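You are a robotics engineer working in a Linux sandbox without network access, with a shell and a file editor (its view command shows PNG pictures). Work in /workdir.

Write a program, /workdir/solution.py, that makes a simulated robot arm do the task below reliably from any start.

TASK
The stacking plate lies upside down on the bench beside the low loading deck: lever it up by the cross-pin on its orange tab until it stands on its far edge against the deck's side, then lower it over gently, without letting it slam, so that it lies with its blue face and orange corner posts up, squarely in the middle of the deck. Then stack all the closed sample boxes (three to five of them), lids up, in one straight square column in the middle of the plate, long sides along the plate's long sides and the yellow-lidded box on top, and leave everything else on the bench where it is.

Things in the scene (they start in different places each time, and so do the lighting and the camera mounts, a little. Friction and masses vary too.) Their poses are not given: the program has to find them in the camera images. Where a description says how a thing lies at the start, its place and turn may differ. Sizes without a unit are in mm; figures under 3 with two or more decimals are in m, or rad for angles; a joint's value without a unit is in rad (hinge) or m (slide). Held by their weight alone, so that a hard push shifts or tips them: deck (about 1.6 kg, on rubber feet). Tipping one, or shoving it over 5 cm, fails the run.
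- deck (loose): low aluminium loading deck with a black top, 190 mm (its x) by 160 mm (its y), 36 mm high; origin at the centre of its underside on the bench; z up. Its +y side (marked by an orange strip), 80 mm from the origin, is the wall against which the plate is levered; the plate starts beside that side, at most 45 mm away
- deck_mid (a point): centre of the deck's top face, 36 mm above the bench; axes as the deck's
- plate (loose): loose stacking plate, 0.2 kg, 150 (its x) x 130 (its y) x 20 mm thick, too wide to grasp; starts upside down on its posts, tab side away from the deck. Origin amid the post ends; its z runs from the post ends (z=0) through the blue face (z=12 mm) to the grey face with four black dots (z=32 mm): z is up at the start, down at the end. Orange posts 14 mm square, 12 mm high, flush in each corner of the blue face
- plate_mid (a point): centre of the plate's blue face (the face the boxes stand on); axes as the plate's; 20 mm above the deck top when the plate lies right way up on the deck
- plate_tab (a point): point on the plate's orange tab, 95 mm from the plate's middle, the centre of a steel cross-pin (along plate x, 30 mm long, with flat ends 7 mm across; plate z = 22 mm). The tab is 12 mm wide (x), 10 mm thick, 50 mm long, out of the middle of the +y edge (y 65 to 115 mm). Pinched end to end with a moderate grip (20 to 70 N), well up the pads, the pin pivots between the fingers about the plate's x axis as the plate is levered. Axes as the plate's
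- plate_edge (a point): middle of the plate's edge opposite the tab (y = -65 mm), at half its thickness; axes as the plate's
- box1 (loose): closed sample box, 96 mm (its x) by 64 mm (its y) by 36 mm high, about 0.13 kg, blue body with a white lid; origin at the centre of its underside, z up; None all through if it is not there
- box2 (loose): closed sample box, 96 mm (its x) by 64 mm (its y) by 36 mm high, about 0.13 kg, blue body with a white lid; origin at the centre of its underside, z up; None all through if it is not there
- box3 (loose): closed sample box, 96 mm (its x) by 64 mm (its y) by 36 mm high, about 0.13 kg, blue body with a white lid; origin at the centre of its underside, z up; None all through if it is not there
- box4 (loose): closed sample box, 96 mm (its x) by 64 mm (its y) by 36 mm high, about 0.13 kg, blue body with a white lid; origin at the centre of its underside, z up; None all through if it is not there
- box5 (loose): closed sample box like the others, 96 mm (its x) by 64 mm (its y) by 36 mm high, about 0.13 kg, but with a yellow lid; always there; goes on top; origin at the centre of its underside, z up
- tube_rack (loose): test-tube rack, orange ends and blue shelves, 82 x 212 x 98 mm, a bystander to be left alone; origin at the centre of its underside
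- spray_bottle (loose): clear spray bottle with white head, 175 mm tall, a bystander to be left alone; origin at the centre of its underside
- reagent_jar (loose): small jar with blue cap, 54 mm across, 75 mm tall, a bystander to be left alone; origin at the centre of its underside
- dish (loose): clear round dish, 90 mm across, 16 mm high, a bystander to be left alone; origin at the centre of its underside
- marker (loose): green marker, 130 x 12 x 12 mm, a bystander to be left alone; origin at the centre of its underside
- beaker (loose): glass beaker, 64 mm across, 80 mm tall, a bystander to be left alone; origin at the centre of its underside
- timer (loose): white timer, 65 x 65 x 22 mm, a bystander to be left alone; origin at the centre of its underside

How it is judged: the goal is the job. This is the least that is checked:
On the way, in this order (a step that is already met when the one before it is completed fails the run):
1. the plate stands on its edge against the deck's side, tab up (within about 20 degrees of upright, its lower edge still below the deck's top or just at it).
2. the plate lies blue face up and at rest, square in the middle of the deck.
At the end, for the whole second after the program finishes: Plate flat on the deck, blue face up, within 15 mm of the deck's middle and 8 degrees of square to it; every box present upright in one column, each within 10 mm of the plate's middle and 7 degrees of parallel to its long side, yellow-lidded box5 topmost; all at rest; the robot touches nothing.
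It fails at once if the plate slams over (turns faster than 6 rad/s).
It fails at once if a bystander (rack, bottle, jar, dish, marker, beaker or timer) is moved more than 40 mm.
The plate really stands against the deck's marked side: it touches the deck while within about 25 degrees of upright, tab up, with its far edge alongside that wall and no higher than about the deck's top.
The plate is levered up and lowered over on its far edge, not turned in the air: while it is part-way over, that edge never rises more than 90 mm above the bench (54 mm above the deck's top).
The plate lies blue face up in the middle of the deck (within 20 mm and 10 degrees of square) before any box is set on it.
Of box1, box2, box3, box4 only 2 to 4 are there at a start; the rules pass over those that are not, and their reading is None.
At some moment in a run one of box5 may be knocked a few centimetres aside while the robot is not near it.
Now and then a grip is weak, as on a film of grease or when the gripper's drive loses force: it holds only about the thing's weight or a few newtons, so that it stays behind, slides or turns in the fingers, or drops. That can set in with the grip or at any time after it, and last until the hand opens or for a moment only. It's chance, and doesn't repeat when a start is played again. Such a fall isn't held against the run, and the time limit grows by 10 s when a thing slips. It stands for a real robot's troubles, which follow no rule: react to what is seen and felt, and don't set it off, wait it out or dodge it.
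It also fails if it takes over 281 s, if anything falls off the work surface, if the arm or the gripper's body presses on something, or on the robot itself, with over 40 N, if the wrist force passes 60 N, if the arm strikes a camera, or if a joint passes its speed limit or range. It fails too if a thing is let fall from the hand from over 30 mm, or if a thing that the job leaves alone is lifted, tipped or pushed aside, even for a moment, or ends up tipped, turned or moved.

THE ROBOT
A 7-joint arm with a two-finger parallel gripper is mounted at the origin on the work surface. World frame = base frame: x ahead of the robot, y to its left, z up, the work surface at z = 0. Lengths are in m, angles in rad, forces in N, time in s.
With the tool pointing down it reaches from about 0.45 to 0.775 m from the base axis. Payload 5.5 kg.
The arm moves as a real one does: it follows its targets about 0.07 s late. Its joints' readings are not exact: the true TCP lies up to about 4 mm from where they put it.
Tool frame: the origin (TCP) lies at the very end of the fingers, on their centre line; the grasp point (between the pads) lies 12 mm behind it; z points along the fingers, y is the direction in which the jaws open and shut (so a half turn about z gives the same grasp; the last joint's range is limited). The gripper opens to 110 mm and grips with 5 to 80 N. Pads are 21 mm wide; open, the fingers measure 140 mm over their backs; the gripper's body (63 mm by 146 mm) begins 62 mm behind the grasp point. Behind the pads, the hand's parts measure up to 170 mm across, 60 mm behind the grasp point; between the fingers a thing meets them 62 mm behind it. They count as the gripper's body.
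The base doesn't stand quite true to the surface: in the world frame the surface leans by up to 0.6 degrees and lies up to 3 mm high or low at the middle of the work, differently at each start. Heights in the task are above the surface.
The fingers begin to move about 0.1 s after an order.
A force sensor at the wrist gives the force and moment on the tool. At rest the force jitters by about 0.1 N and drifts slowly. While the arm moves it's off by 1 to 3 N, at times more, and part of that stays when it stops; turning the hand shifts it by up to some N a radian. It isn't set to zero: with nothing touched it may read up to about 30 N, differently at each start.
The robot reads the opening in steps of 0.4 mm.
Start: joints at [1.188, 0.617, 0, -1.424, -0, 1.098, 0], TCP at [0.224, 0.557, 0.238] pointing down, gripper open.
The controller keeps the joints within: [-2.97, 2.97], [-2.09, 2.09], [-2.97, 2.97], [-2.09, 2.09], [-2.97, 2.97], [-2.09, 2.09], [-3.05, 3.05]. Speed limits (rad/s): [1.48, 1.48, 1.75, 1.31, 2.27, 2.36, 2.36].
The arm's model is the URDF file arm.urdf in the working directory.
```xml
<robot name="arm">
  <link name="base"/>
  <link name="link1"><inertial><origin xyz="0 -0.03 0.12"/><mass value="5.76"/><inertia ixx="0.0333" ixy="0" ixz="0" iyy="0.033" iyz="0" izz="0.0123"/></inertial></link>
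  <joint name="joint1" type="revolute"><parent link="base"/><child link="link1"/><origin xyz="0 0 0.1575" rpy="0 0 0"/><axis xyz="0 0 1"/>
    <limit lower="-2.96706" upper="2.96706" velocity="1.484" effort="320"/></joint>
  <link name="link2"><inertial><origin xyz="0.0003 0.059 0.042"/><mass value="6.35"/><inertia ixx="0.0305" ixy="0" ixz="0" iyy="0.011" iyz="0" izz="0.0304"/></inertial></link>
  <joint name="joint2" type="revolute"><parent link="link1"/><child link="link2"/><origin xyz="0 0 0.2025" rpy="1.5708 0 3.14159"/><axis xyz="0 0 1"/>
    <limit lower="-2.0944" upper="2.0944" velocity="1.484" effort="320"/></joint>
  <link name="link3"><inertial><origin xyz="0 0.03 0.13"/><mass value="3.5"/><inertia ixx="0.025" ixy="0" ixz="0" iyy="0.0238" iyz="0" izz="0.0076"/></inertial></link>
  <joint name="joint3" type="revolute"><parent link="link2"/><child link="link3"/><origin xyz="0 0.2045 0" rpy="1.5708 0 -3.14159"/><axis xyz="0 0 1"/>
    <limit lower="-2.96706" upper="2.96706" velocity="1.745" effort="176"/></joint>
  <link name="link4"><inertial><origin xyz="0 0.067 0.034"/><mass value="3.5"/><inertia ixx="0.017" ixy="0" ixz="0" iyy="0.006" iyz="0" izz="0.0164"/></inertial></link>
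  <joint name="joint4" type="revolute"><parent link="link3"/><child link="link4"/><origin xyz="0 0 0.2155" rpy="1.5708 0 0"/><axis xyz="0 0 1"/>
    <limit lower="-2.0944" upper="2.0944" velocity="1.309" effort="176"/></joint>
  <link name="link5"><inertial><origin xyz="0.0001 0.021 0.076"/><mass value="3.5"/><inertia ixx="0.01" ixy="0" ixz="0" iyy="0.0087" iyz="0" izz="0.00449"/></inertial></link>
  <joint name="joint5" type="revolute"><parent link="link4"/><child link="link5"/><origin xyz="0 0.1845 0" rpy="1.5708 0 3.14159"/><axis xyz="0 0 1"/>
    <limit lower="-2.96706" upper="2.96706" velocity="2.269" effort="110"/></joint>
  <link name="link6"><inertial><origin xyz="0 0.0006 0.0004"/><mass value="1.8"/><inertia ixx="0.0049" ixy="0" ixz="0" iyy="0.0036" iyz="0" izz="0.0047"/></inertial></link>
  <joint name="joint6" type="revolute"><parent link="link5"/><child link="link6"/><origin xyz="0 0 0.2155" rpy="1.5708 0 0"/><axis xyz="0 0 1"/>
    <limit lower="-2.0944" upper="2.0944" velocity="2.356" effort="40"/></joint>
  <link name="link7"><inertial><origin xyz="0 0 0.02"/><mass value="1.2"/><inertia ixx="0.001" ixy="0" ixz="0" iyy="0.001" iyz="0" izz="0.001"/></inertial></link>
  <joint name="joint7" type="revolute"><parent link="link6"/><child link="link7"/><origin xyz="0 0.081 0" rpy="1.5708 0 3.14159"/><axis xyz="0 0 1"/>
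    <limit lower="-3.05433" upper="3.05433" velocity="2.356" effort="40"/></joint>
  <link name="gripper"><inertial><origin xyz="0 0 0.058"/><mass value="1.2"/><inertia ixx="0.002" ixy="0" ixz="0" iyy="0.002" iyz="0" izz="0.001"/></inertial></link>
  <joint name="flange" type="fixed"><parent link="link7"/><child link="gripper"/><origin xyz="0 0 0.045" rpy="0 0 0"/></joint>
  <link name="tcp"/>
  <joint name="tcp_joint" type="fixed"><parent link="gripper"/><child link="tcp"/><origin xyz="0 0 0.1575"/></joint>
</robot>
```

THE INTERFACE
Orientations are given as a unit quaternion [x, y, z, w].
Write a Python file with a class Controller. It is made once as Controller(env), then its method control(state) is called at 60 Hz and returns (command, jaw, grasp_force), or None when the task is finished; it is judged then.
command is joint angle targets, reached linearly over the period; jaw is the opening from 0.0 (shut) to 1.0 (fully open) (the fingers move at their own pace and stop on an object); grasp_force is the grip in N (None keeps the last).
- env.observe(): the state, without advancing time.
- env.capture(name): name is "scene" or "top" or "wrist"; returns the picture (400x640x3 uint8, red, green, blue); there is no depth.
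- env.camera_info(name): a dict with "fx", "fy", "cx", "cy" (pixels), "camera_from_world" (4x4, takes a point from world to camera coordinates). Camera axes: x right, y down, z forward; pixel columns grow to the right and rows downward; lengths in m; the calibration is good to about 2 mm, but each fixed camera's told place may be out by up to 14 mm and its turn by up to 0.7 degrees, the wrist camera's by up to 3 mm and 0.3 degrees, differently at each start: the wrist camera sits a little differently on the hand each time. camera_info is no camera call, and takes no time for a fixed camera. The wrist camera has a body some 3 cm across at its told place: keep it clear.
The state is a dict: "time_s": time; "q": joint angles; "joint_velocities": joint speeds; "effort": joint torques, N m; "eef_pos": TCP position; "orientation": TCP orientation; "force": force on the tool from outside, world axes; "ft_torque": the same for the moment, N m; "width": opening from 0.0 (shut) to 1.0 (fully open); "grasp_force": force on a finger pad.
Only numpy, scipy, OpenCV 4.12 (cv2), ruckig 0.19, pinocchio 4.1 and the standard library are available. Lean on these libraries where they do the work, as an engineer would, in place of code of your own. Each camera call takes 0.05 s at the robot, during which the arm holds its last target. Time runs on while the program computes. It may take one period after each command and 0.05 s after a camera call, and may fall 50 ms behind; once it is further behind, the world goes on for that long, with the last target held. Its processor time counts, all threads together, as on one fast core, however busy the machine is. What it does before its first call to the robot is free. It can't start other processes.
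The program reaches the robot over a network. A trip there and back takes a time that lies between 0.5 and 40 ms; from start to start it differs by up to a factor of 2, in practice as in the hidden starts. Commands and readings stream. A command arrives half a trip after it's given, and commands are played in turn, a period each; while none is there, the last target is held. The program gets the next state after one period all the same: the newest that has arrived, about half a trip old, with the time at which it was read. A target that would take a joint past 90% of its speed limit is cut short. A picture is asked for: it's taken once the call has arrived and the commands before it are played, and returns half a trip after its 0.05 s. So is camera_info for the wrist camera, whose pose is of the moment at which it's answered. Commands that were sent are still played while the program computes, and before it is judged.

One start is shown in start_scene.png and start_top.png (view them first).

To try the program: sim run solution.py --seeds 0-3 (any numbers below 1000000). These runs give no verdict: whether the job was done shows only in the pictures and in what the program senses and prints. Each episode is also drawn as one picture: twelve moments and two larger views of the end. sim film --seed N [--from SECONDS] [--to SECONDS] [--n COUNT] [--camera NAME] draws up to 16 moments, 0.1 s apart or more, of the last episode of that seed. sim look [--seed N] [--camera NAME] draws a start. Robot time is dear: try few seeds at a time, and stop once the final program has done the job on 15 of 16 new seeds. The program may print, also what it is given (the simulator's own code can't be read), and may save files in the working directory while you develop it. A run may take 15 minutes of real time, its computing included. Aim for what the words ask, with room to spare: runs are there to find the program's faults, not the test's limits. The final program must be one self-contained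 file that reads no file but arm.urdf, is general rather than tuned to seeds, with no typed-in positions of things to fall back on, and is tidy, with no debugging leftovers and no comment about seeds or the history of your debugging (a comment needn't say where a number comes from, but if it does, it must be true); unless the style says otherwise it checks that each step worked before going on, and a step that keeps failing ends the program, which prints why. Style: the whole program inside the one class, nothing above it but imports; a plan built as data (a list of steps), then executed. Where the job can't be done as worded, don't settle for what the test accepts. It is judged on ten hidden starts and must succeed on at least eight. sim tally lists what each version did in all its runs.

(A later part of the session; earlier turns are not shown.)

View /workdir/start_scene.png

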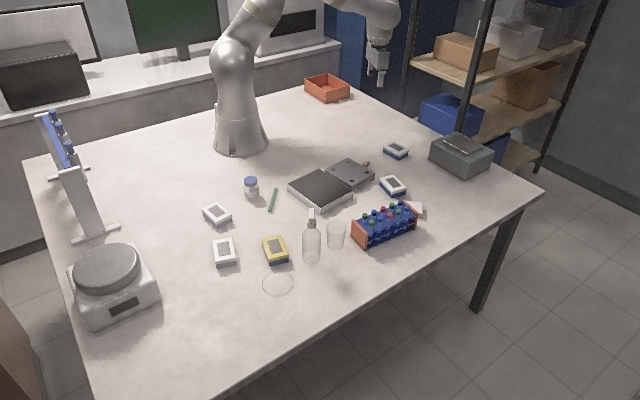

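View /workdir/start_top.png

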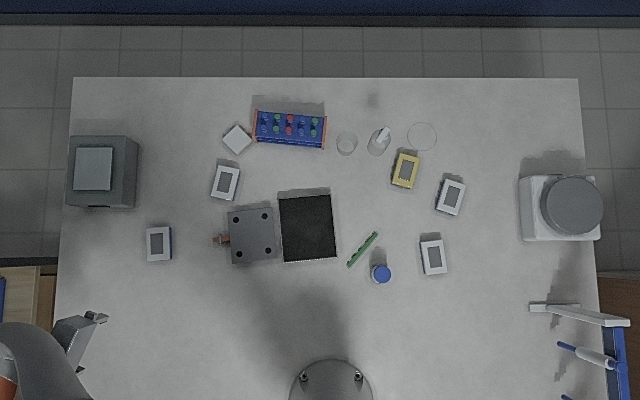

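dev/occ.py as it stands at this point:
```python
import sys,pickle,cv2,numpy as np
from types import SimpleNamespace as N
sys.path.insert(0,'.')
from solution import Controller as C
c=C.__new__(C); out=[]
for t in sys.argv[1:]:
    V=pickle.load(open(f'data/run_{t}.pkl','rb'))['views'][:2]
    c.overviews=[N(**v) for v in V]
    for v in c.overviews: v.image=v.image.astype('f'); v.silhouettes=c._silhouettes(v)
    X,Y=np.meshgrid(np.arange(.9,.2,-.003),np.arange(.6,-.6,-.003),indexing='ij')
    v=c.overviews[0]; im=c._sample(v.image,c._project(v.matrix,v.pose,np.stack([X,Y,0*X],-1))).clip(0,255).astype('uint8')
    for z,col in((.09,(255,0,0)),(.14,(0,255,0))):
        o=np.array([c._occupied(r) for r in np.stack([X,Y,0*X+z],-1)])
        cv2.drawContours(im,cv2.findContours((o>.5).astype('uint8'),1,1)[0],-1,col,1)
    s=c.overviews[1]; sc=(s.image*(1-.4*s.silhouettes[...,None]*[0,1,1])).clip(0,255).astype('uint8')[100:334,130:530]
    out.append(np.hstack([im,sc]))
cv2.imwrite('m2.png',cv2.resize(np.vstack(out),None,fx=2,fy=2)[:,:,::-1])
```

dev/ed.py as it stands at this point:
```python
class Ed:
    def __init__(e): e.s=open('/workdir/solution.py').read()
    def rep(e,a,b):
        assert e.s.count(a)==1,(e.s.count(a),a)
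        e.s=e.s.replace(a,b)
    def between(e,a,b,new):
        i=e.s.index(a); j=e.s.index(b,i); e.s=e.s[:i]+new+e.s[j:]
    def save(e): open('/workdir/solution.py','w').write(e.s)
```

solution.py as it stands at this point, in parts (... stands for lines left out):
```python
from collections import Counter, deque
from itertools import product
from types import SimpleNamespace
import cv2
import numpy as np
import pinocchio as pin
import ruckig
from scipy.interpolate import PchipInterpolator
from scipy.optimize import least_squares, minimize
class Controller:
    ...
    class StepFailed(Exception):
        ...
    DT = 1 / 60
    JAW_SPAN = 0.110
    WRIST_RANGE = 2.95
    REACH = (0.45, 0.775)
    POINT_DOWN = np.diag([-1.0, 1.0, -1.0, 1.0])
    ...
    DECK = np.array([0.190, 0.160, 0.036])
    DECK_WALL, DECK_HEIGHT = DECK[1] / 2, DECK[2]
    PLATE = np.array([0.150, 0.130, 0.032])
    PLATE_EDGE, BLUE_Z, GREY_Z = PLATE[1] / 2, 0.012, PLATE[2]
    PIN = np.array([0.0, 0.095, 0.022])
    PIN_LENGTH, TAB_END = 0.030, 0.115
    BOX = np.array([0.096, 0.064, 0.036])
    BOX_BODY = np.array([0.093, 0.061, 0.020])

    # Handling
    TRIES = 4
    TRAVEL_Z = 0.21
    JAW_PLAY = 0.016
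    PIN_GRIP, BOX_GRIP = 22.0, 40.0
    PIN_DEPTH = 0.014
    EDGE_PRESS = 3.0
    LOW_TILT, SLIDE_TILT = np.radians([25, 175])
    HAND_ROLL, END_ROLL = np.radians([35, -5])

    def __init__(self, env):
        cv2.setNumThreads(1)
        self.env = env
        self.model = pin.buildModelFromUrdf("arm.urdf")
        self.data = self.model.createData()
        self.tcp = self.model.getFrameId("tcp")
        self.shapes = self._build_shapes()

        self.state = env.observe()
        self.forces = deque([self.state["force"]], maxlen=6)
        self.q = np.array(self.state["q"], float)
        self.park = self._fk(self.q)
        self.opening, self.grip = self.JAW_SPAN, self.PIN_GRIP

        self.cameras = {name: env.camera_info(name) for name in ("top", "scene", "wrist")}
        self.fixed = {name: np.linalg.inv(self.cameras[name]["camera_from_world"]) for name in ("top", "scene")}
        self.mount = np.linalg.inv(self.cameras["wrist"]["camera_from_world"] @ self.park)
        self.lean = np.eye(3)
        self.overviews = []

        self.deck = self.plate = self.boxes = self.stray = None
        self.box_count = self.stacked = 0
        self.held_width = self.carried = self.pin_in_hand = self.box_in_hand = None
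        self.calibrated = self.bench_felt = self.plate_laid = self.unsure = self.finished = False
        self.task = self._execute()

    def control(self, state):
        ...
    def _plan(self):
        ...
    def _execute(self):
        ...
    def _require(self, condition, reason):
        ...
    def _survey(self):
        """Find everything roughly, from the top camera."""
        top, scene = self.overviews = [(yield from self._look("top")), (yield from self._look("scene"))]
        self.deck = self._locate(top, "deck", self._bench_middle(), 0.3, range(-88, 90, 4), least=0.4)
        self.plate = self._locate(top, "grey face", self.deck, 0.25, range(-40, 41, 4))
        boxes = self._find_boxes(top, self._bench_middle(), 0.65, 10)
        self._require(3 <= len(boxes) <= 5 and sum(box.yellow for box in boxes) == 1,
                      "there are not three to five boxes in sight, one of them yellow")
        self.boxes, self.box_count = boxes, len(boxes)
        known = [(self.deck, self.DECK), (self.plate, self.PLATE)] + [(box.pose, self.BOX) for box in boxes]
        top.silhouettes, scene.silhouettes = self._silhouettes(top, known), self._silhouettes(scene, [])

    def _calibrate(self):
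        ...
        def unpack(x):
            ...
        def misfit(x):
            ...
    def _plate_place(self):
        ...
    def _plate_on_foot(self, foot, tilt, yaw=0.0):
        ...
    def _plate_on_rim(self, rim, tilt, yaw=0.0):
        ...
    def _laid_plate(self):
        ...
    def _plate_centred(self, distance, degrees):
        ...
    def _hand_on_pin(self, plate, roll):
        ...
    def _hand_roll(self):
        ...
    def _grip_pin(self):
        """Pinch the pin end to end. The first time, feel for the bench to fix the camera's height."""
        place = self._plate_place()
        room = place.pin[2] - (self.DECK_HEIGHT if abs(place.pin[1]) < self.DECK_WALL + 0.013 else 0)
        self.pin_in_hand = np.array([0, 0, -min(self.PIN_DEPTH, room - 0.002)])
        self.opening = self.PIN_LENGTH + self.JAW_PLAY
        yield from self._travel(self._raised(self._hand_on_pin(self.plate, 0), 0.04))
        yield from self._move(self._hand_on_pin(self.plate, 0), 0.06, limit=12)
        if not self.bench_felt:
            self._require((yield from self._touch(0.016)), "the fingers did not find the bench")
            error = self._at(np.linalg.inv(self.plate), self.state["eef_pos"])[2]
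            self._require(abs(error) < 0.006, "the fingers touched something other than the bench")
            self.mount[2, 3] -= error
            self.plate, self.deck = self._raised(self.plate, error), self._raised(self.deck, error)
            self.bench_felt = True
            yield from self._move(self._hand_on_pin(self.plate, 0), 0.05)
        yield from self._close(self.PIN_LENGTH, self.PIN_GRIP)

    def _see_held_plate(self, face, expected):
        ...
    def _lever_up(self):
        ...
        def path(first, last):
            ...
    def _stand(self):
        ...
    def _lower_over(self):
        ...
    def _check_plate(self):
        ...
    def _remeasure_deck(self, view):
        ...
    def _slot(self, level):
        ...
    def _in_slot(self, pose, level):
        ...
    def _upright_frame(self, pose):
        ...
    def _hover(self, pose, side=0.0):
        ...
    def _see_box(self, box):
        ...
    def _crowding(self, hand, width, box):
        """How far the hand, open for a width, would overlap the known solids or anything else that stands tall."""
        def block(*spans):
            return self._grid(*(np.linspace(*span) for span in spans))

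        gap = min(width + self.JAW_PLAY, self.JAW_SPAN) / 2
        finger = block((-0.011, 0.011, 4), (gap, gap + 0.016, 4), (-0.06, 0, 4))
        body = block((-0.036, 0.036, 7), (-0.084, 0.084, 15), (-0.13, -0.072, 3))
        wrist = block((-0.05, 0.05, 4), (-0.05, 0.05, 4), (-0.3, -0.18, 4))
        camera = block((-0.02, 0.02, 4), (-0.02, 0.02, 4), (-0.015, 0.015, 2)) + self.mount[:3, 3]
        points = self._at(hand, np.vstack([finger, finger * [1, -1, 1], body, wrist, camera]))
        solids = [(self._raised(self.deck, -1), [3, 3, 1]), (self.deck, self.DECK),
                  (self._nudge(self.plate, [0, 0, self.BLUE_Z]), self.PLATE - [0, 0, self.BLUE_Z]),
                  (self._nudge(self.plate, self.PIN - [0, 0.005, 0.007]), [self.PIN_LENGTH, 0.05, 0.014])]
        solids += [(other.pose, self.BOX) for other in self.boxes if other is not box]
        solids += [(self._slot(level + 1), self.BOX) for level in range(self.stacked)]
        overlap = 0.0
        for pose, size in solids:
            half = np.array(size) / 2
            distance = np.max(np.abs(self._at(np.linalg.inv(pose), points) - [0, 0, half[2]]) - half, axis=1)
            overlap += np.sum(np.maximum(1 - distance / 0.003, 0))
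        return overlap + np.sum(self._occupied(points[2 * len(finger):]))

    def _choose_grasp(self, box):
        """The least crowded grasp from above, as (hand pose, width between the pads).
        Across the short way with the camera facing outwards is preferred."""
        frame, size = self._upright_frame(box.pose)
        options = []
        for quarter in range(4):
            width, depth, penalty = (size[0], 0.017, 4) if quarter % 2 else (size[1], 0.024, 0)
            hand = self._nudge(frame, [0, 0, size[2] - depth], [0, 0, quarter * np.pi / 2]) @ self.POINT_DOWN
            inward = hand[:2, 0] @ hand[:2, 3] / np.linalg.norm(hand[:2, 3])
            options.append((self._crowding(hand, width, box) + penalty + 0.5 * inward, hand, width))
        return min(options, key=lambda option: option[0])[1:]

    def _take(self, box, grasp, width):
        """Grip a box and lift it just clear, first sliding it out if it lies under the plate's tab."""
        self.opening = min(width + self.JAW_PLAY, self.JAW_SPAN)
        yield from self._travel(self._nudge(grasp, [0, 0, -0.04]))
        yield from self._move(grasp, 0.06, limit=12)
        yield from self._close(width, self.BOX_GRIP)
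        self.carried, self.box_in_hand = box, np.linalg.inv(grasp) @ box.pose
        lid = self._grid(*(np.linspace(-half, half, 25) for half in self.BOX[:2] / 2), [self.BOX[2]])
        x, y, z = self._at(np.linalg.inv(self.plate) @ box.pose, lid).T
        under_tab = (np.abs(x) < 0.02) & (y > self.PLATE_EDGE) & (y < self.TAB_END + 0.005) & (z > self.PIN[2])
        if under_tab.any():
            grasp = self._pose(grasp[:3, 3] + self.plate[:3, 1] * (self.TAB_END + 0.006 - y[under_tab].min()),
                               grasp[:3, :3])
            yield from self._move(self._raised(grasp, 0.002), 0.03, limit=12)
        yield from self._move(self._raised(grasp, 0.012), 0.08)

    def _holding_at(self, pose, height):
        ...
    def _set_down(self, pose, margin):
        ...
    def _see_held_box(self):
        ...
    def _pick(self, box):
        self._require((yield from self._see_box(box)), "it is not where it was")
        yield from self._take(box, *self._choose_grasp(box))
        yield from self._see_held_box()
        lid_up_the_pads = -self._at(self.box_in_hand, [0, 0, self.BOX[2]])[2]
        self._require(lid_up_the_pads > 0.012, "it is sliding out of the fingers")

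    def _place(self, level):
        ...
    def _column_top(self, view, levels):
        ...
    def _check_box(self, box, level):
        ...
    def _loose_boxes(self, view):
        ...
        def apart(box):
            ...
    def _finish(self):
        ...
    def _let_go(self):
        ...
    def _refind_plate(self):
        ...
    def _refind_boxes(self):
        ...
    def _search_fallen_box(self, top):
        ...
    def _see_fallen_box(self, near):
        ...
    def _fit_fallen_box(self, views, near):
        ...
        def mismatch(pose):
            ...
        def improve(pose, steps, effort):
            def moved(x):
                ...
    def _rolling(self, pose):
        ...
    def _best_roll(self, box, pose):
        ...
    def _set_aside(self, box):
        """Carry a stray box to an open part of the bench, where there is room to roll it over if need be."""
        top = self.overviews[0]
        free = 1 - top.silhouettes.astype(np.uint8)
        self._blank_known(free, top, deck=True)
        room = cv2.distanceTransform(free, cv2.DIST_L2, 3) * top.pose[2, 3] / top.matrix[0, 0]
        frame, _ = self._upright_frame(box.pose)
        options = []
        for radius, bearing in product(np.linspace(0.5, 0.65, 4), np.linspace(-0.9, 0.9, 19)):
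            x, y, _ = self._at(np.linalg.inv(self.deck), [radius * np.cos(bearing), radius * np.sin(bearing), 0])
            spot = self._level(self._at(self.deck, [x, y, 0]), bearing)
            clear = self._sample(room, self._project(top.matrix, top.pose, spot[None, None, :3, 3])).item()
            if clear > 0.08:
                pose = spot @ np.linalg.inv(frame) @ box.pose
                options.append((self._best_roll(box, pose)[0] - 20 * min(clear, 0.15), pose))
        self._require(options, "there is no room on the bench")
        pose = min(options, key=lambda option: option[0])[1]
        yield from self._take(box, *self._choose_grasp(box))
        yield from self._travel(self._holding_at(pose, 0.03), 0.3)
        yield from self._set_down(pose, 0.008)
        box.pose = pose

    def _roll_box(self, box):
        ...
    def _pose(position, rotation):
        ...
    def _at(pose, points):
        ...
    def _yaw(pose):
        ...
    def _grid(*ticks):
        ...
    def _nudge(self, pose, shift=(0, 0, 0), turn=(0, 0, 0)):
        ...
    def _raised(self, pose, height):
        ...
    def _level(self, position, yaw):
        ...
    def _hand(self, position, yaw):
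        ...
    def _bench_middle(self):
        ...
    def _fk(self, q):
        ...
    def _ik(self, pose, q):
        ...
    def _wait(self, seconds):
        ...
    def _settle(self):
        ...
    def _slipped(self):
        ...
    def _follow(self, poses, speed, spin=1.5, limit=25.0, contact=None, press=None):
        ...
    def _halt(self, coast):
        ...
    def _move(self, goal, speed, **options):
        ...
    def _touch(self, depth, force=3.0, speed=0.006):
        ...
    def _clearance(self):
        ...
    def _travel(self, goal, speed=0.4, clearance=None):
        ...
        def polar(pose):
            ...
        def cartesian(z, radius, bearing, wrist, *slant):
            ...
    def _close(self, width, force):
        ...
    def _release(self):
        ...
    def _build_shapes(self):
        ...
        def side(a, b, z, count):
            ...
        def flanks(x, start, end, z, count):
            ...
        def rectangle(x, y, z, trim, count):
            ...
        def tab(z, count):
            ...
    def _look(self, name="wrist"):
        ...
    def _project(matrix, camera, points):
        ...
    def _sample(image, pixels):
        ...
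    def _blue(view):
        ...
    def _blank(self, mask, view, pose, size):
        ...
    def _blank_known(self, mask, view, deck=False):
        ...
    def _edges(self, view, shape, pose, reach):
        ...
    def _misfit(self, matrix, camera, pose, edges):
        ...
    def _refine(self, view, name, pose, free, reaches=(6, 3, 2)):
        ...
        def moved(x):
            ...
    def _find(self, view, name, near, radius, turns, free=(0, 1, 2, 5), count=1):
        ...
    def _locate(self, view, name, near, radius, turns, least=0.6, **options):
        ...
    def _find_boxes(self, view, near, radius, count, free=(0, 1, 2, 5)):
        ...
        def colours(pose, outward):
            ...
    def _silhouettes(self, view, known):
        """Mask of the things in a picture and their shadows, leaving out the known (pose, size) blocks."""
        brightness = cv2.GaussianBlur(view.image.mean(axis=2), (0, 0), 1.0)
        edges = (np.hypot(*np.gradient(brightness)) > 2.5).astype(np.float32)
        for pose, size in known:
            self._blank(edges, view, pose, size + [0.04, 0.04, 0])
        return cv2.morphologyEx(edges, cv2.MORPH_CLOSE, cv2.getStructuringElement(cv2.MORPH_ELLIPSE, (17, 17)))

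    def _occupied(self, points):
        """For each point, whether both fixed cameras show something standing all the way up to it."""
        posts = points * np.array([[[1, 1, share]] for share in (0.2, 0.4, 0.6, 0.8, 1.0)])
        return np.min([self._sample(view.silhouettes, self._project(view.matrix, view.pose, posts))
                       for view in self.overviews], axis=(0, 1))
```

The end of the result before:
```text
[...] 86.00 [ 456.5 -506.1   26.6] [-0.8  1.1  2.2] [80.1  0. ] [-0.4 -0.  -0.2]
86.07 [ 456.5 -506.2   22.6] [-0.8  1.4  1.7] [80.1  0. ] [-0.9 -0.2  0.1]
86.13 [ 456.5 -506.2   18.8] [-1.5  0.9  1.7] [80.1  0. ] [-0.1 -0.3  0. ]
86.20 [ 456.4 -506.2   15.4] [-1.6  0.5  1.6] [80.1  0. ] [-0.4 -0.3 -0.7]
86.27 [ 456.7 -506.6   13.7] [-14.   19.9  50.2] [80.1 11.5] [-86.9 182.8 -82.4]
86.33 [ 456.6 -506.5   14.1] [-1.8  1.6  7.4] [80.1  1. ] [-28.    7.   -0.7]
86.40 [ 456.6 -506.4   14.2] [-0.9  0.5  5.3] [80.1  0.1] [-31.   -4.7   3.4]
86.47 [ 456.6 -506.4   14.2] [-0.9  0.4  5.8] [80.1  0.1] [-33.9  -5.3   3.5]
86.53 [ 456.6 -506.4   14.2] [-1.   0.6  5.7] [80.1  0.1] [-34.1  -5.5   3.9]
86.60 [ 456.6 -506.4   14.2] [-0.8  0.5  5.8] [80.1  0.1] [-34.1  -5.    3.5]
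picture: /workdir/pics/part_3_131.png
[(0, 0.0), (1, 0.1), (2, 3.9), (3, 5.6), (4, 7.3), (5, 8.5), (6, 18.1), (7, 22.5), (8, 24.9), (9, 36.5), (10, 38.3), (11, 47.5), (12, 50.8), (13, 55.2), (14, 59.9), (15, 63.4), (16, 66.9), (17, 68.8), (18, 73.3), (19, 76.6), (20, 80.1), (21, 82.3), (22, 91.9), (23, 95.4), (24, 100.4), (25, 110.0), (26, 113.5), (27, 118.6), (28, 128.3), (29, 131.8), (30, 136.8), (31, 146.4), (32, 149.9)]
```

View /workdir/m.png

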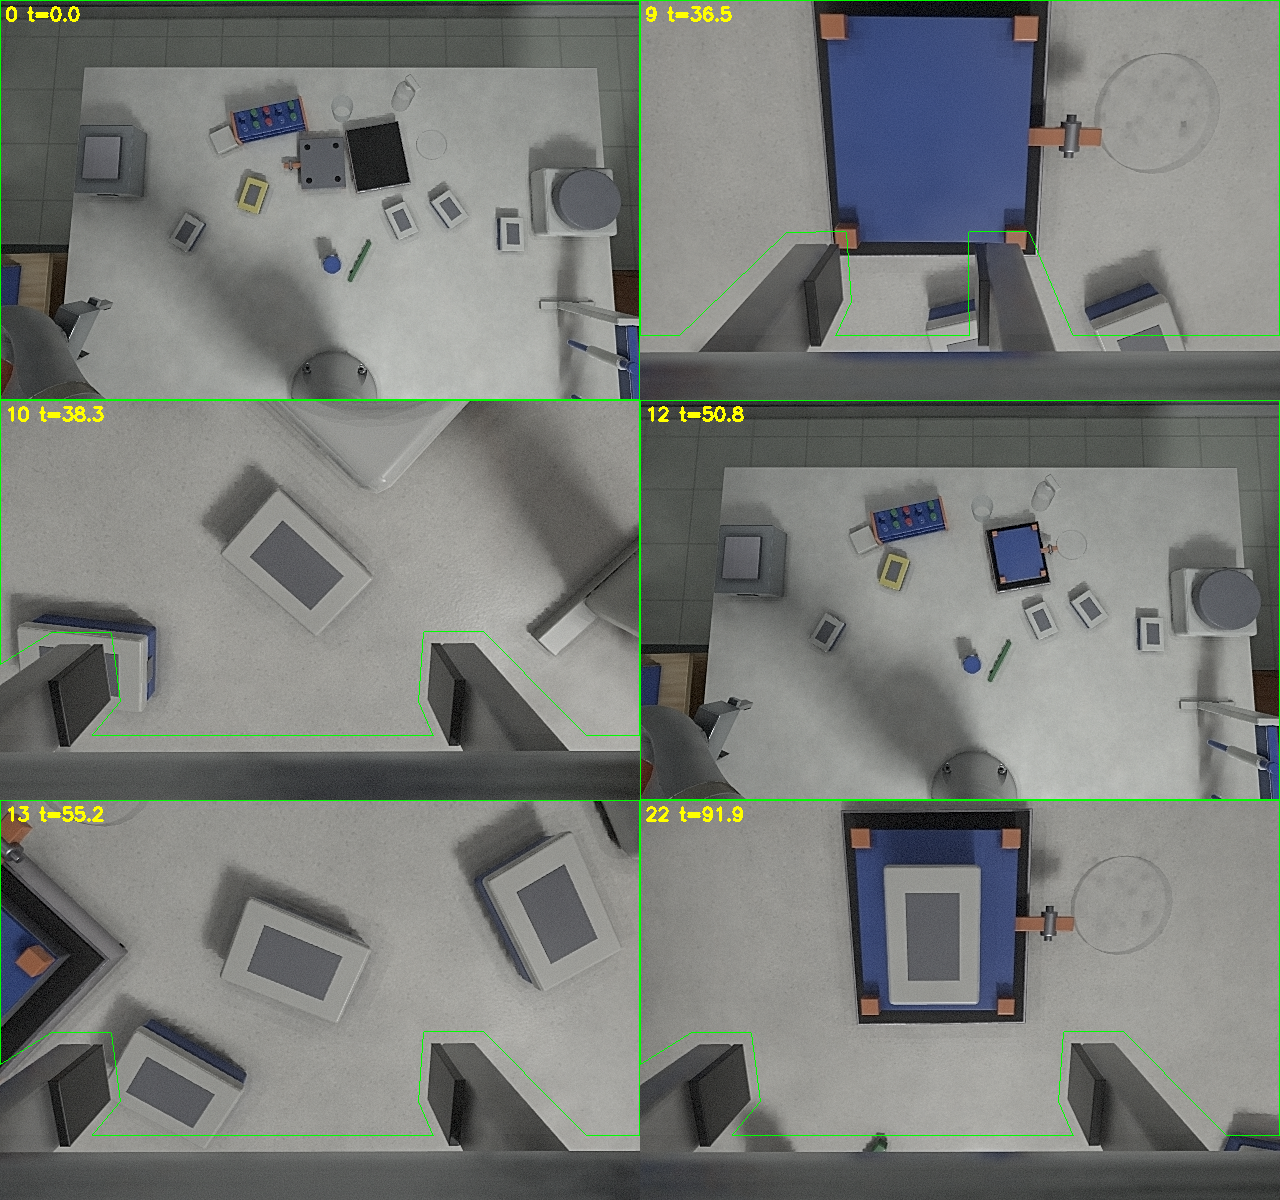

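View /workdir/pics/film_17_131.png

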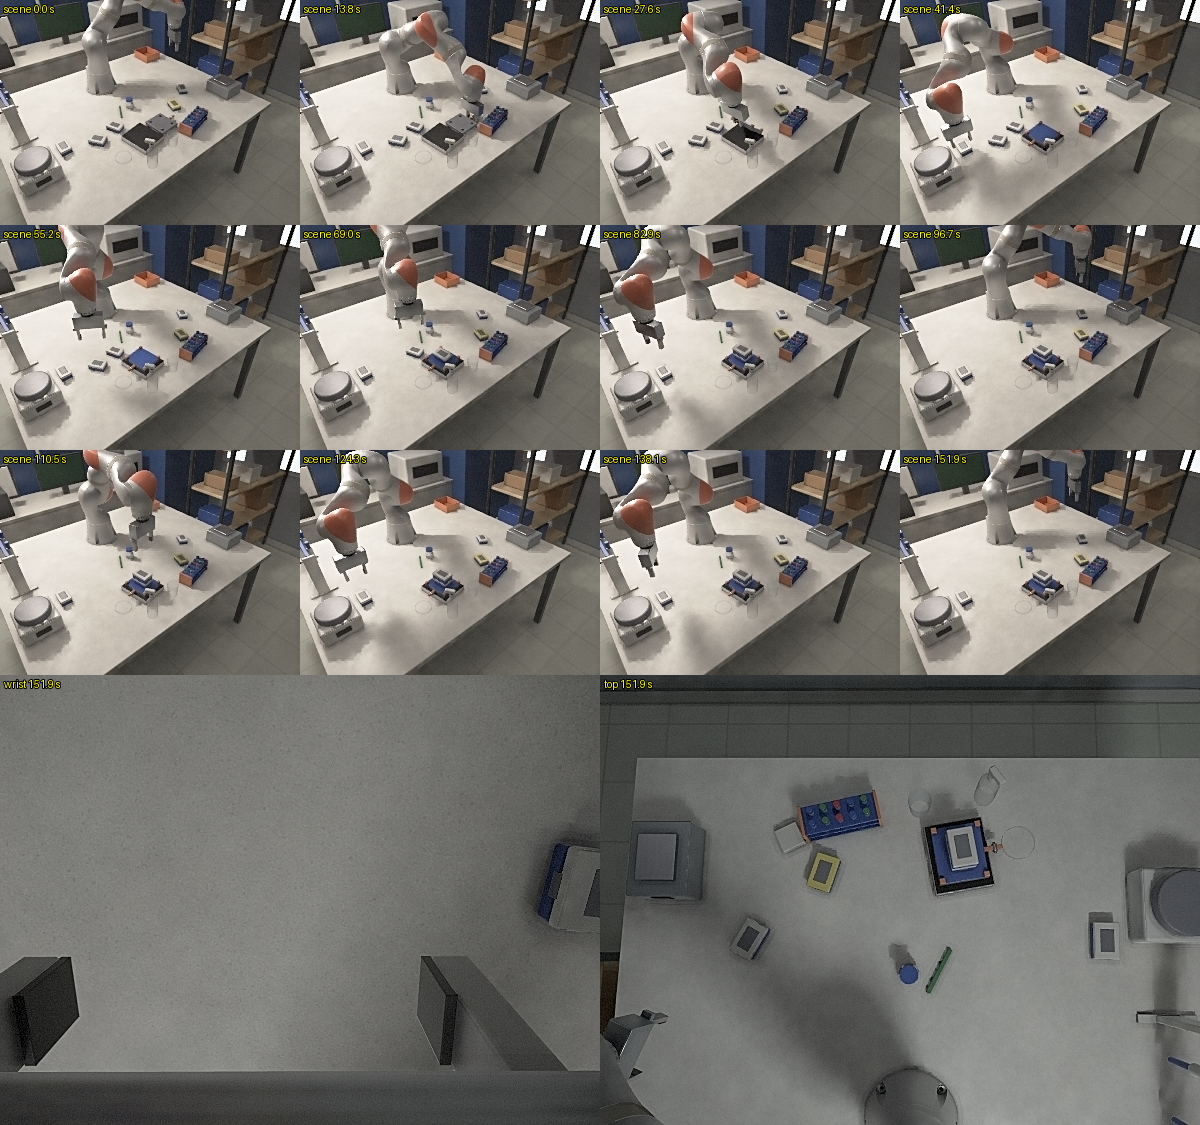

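```bash
cd /workdir; cat > dev/occ.py <<'EOF'
import sys,pickle,cv2,numpy as np
from types import SimpleNamespace as N
sys.path.insert(0,'.')
from solution import Controller as C
np.set_printoptions(precision=3,suppress=True)
c=C.__new__(C); out=[]
for t in sys.argv[1:]:
    A=pickle.load(open(f'data/run_{t}.pkl','rb'))['views']; V=A[:2]
    c.overviews=[N(**v) for v in V]
    for v in c.overviews: v.image=v.image.astype('f')/.8
    k=A[6]['known']; kn=[(k['deck'],c.DECK),(A[5]['known']['plate'],c.PLATE)]+[(b['pose'],c.BOX) for b in k['boxes']]
    c.overviews[0].silhouettes=c._silhouettes(c.overviews[0],kn); c.overviews[1].silhouettes=c._silhouettes(c.overviews[1],[])
    c.deck=k['deck']; c.lean=A[6]['lean']; c.plate=c._laid_plate(); c.stacked=0; c.boxes=[N(**b) for b in k['boxes']]; c.mount=np.linalg.inv(A[6]['hand'])@A[6]['pose']; c.blocked=[]
    oc=c._crowding
    for b in c.boxes:
        L=[]; c._crowding=lambda *a:(L.append(oc(*a)),L[-1])[1]; c._choose_grasp(b); print(t,b.pose[:2,3],np.round(L,1))
    del c._crowding
    X,Y=np.meshgrid(np.arange(.9,.1,-.003),np.arange(.75,-.75,-.003),indexing='ij')
    v=c.overviews[0]; im=c._sample(v.image*(1-.3*v.silhouettes[...,None]*[1,1,0]),c._project(v.matrix,v.pose,np.stack([X,Y,0*X],-1))).clip(0,255).astype('uint8')
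    for z,col in((.085,(255,0,0)),(.14,(0,255,0))):
        o=np.array([c._occupied(r) for r in np.stack([X,Y,0*X+z],-1)])
        cv2.drawContours(im,cv2.findContours((o>.5).astype('uint8'),1,1)[0],-1,col,1)
    s=c.overviews[1]; sc=(s.image*(1-.4*s.silhouettes[...,None]*[0,1,1])).clip(0,255).astype('uint8')[90:90+len(im),20:560]
    out.append(np.hstack([im,sc]))
cv2.imwrite('m2.png',cv2.resize(np.vstack(out),None,fx=1.6,fy=1.6)[:,:,::-1])
EOF
python dev/occ.py 1732 9240 9924 4966
```

View /workdir/m2.png

```text
1732 [0.565 0.239] [0. 0. 0. 0.]
1732 [ 0.461 -0.506] [9.5 5.2 8.9 5.2]
1732 [ 0.531 -0.332] [1.1 4.3 0.  4.3]
1732 [ 0.496 -0.194] [0.  0.7 0.  0.7]
1732 [0.455 0.43 ] [0. 0. 0. 0.]
9240 [0.525 0.39 ] [0. 0. 0. 0.]
9240 [0.382 0.343] [0. 0. 0. 0.]
9240 [ 0.402 -0.419] [0. 0. 0. 0.]
9240 [ 0.476 -0.326] [34.  0. 34.  0.]
9924 [ 0.471 -0.38 ] [0. 0. 0. 0.]
9924 [0.618 0.337] [0. 1. 0. 1.]
9924 [ 0.479 -0.496] [4.9 1.  4.9 1. ]
4966 [ 0.544 -0.289] [0. 0. 0. 0.]
4966 [ 0.452 -0.419] [0. 0. 0. 0.]
4966 [0.614 0.3  ] [0.  0.1 0.  0.1]
```

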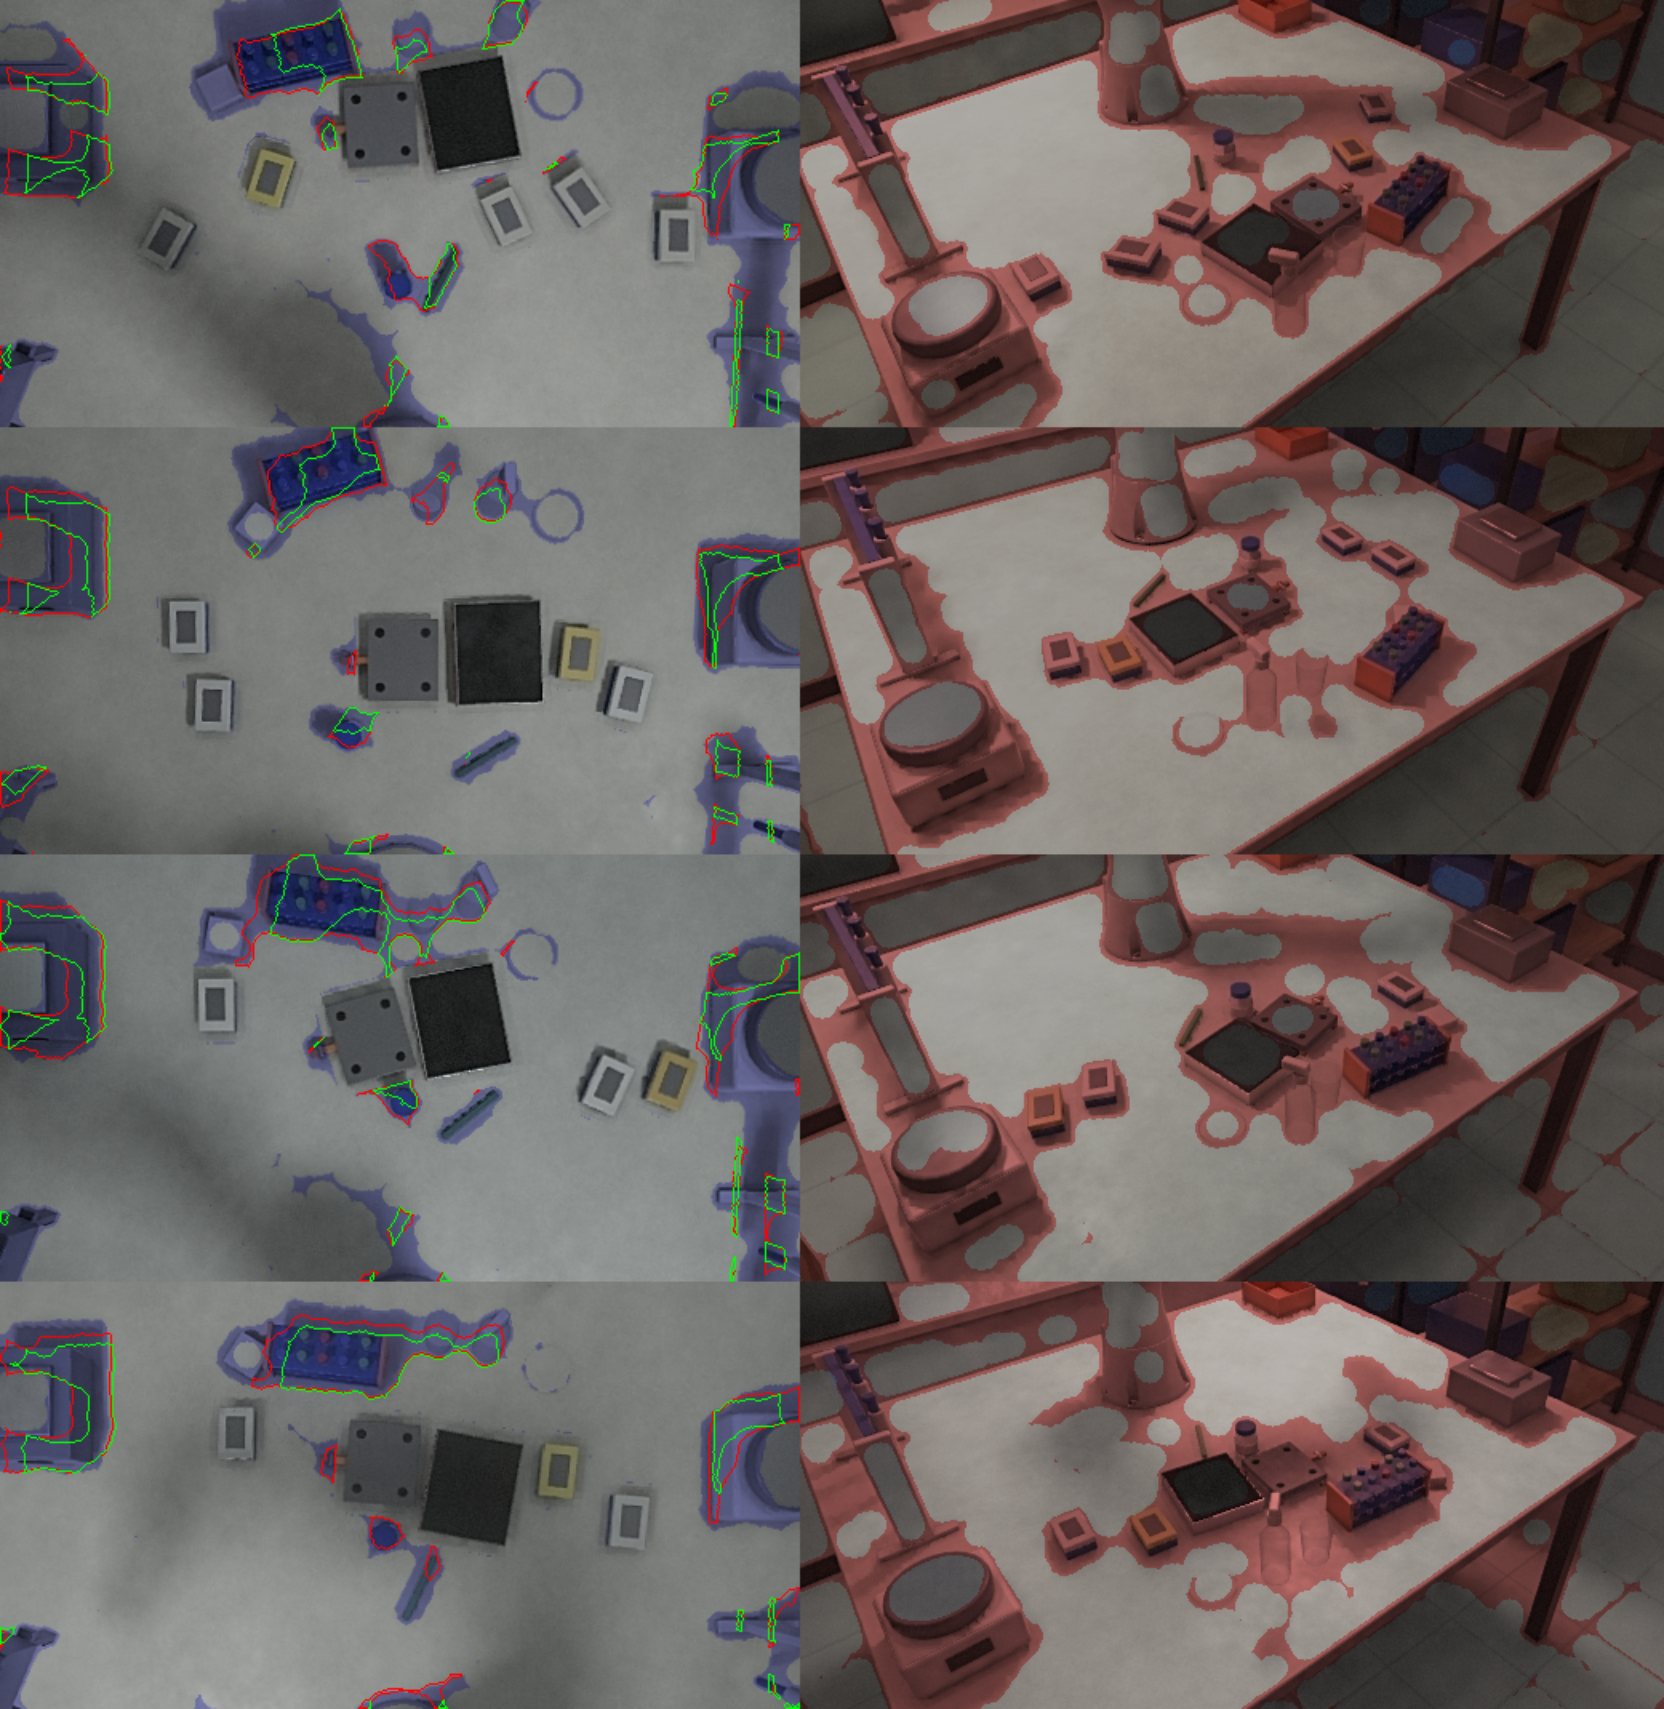

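```bash
cd /workdir; cat > dev/edit7.py <<'EOF'
from ed import Ed
e=Ed()
e.between("        return cv2.morphologyEx(edges, cv2.MORPH_CLOSE","    def _occupied",'''        wide, narrow = (cv2.getStructuringElement(cv2.MORPH_ELLIPSE, (size, size)) for size in (15, 7))
        things = cv2.morphologyEx(edges, cv2.MORPH_CLOSE, wide)
        _, patches, stats, _ = cv2.connectedComponentsWithStats(1 - things)
        things[stats[patches, cv2.CC_STAT_AREA] < 2500] = 1
        for pose, size in known:
            self._blank(things, view, pose, size)
        return cv2.morphologyEx(things, cv2.MORPH_OPEN, narrow).astype(np.float32) if 0 else (things, narrow)

''')
e.rep("        return cv2.morphologyEx(things, cv2.MORPH_OPEN, narrow).astype(np.float32) if 0 else (things, narrow)\n","        return things, cv2.morphologyEx(things, cv2.MORPH_OPEN, narrow)\n")
e.rep('"""Mask of the things in a picture and their shadows, leaving out the known (pose, size) blocks."""','"""Masks of the things and shadows in a picture, leaving out the known (pose, size) blocks:\n        one of all of them, and one without the thin parts."""')
e.rep("> 2.5).astype(np.float32)","> 2.5).astype(np.uint8)")
e.rep("        top.silhouettes, scene.silhouettes = self._silhouettes(top, known), self._silhouettes(scene, [])\n","        top.things, top.bulk = self._silhouettes(top, known)\n        scene.things, scene.bulk = self._silhouettes(scene, [])\n")
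e.rep("self._sample(view.silhouettes,","self._sample(view.bulk,")
e.rep("1 - top.silhouettes.astype(np.uint8)","1 - top.things")
e.rep("(-0.036, 0.036, 7), (-0.084, 0.084, 15), (-0.13, -0.072, 3))","(-0.04, 0.04, 9), (-0.09, 0.09, 19), (-0.13, -0.072, 3))")
e.between("    def _choose_grasp","    def _take",'''    def _choose_grasp(self, box):
        """The least crowded grasp from above, as (hand pose, width between the pads). Across the short way with
        the camera facing outwards is preferred; any other grasp, and a crowded one, is shallow to stay high."""
        frame, size = self._upright_frame(box.pose)
        options = []
        for quarter in range(4):
            lengthwise = quarter % 2
            width = size[1 - lengthwise]
            hand = self._nudge(frame, [0, 0, size[2]], [0, 0, quarter * np.pi / 2]) @ self.POINT_DOWN
            deep, shallow = (self._nudge(hand, [0, 0, depth]) for depth in self.BOX_DEPTHS)
            hand = shallow if lengthwise or self._crowding(deep, width, box) else deep
            inward = hand[:2, 0] @ hand[:2, 3] / np.linalg.norm(hand[:2, 3])
            options.append((self._crowding(hand, width, box) + 3 * lengthwise + 0.5 * inward, hand, width))
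        return min(options, key=lambda option: option[0])[1:]

''')
e.rep("    PIN_DEPTH = 0.014\n","    PIN_DEPTH, BOX_DEPTHS = 0.014, (0.024, 0.012)\n    APPROACH_SPEED = 0.02\n")
e.rep("        yield from self._move(grasp, 0.06, limit=12)\n","""        try:
            yield from self._move(grasp, self.APPROACH_SPEED, limit=10)
        except self.StepFailed:
            self.blocked.append(grasp)
            raise
""")
e.rep("self._nudge(grasp, [0, 0, -0.04])","self._nudge(grasp, [0, 0, -0.035])")
e.rep("self._hand_on_pin(self.plate, 0), 0.06, limit=12)","self._hand_on_pin(self.plate, 0), self.APPROACH_SPEED, limit=10)")
e.rep("self._hand_on_pin(self.plate, 0), 0.04))","self._hand_on_pin(self.plate, 0), 0.03))")
e.rep("        self.overviews = []\n","        self.overviews, self.blocked = [], []\n")
e.rep("        overlap = 0.0\n","""        overlap = 100.0 * sum(np.linalg.norm((other - hand)[:3, 3]) < 0.005 and abs(other[:3, 1] @ hand[:3, 1]) > 0.9
                              for other in self.blocked)
""")
e.rep('''known solids or anything else that stands tall."""''','''known solids or anything else that stands tall.
        A grasp that has met an obstacle before counts as very crowded."""''')
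e.rep("lid_up_the_pads > 0.012","lid_up_the_pads > 0.008")
e.save()
EOF
(cd dev; python edit7.py); sed -i 's/c.overviews\[\([01]\)\].silhouettes=/_,c.overviews[\1].bulk=/g; s/\.silhouettes/.bulk/g' dev/occ.py;  python dev/occ.py 1732 9240 9924 4966
```

View /workdir/m2.png

```text
1732 [0.565 0.239] [0. 0. 0. 0. 0. 0.]
1732 [ 0.461 -0.506] [18. 10.  1. 18. 10.  1.]
1732 [ 0.531 -0.332] [0. 0. 0. 0. 0. 0.]
1732 [ 0.496 -0.194] [0. 0. 0. 0. 0. 0.]
1732 [0.455 0.43 ] [0. 0. 0. 0. 0. 0.]
9240 [0.525 0.39 ] [0. 0. 0. 0. 0. 0.]
9240 [0.382 0.343] [0. 0. 0. 0. 0. 0.]
9240 [ 0.402 -0.419] [0. 0. 0. 0. 0. 0.]
9240 [ 0.476 -0.326] [34.  28.8  0.  34.  28.8  0. ]
9924 [ 0.471 -0.38 ] [0. 0. 0. 0. 0. 0.]
9924 [0.618 0.337] [0. 0. 2. 0. 0. 2.]
9924 [ 0.479 -0.496] [10.  6.  1. 10.  6.  1.]
4966 [ 0.544 -0.289] [0. 0. 0. 0. 0. 0.]
4966 [ 0.452 -0.419] [0. 0. 0. 0. 0. 0.]
4966 [0.614 0.3  ] [0. 0. 2. 0. 0. 2.]
```

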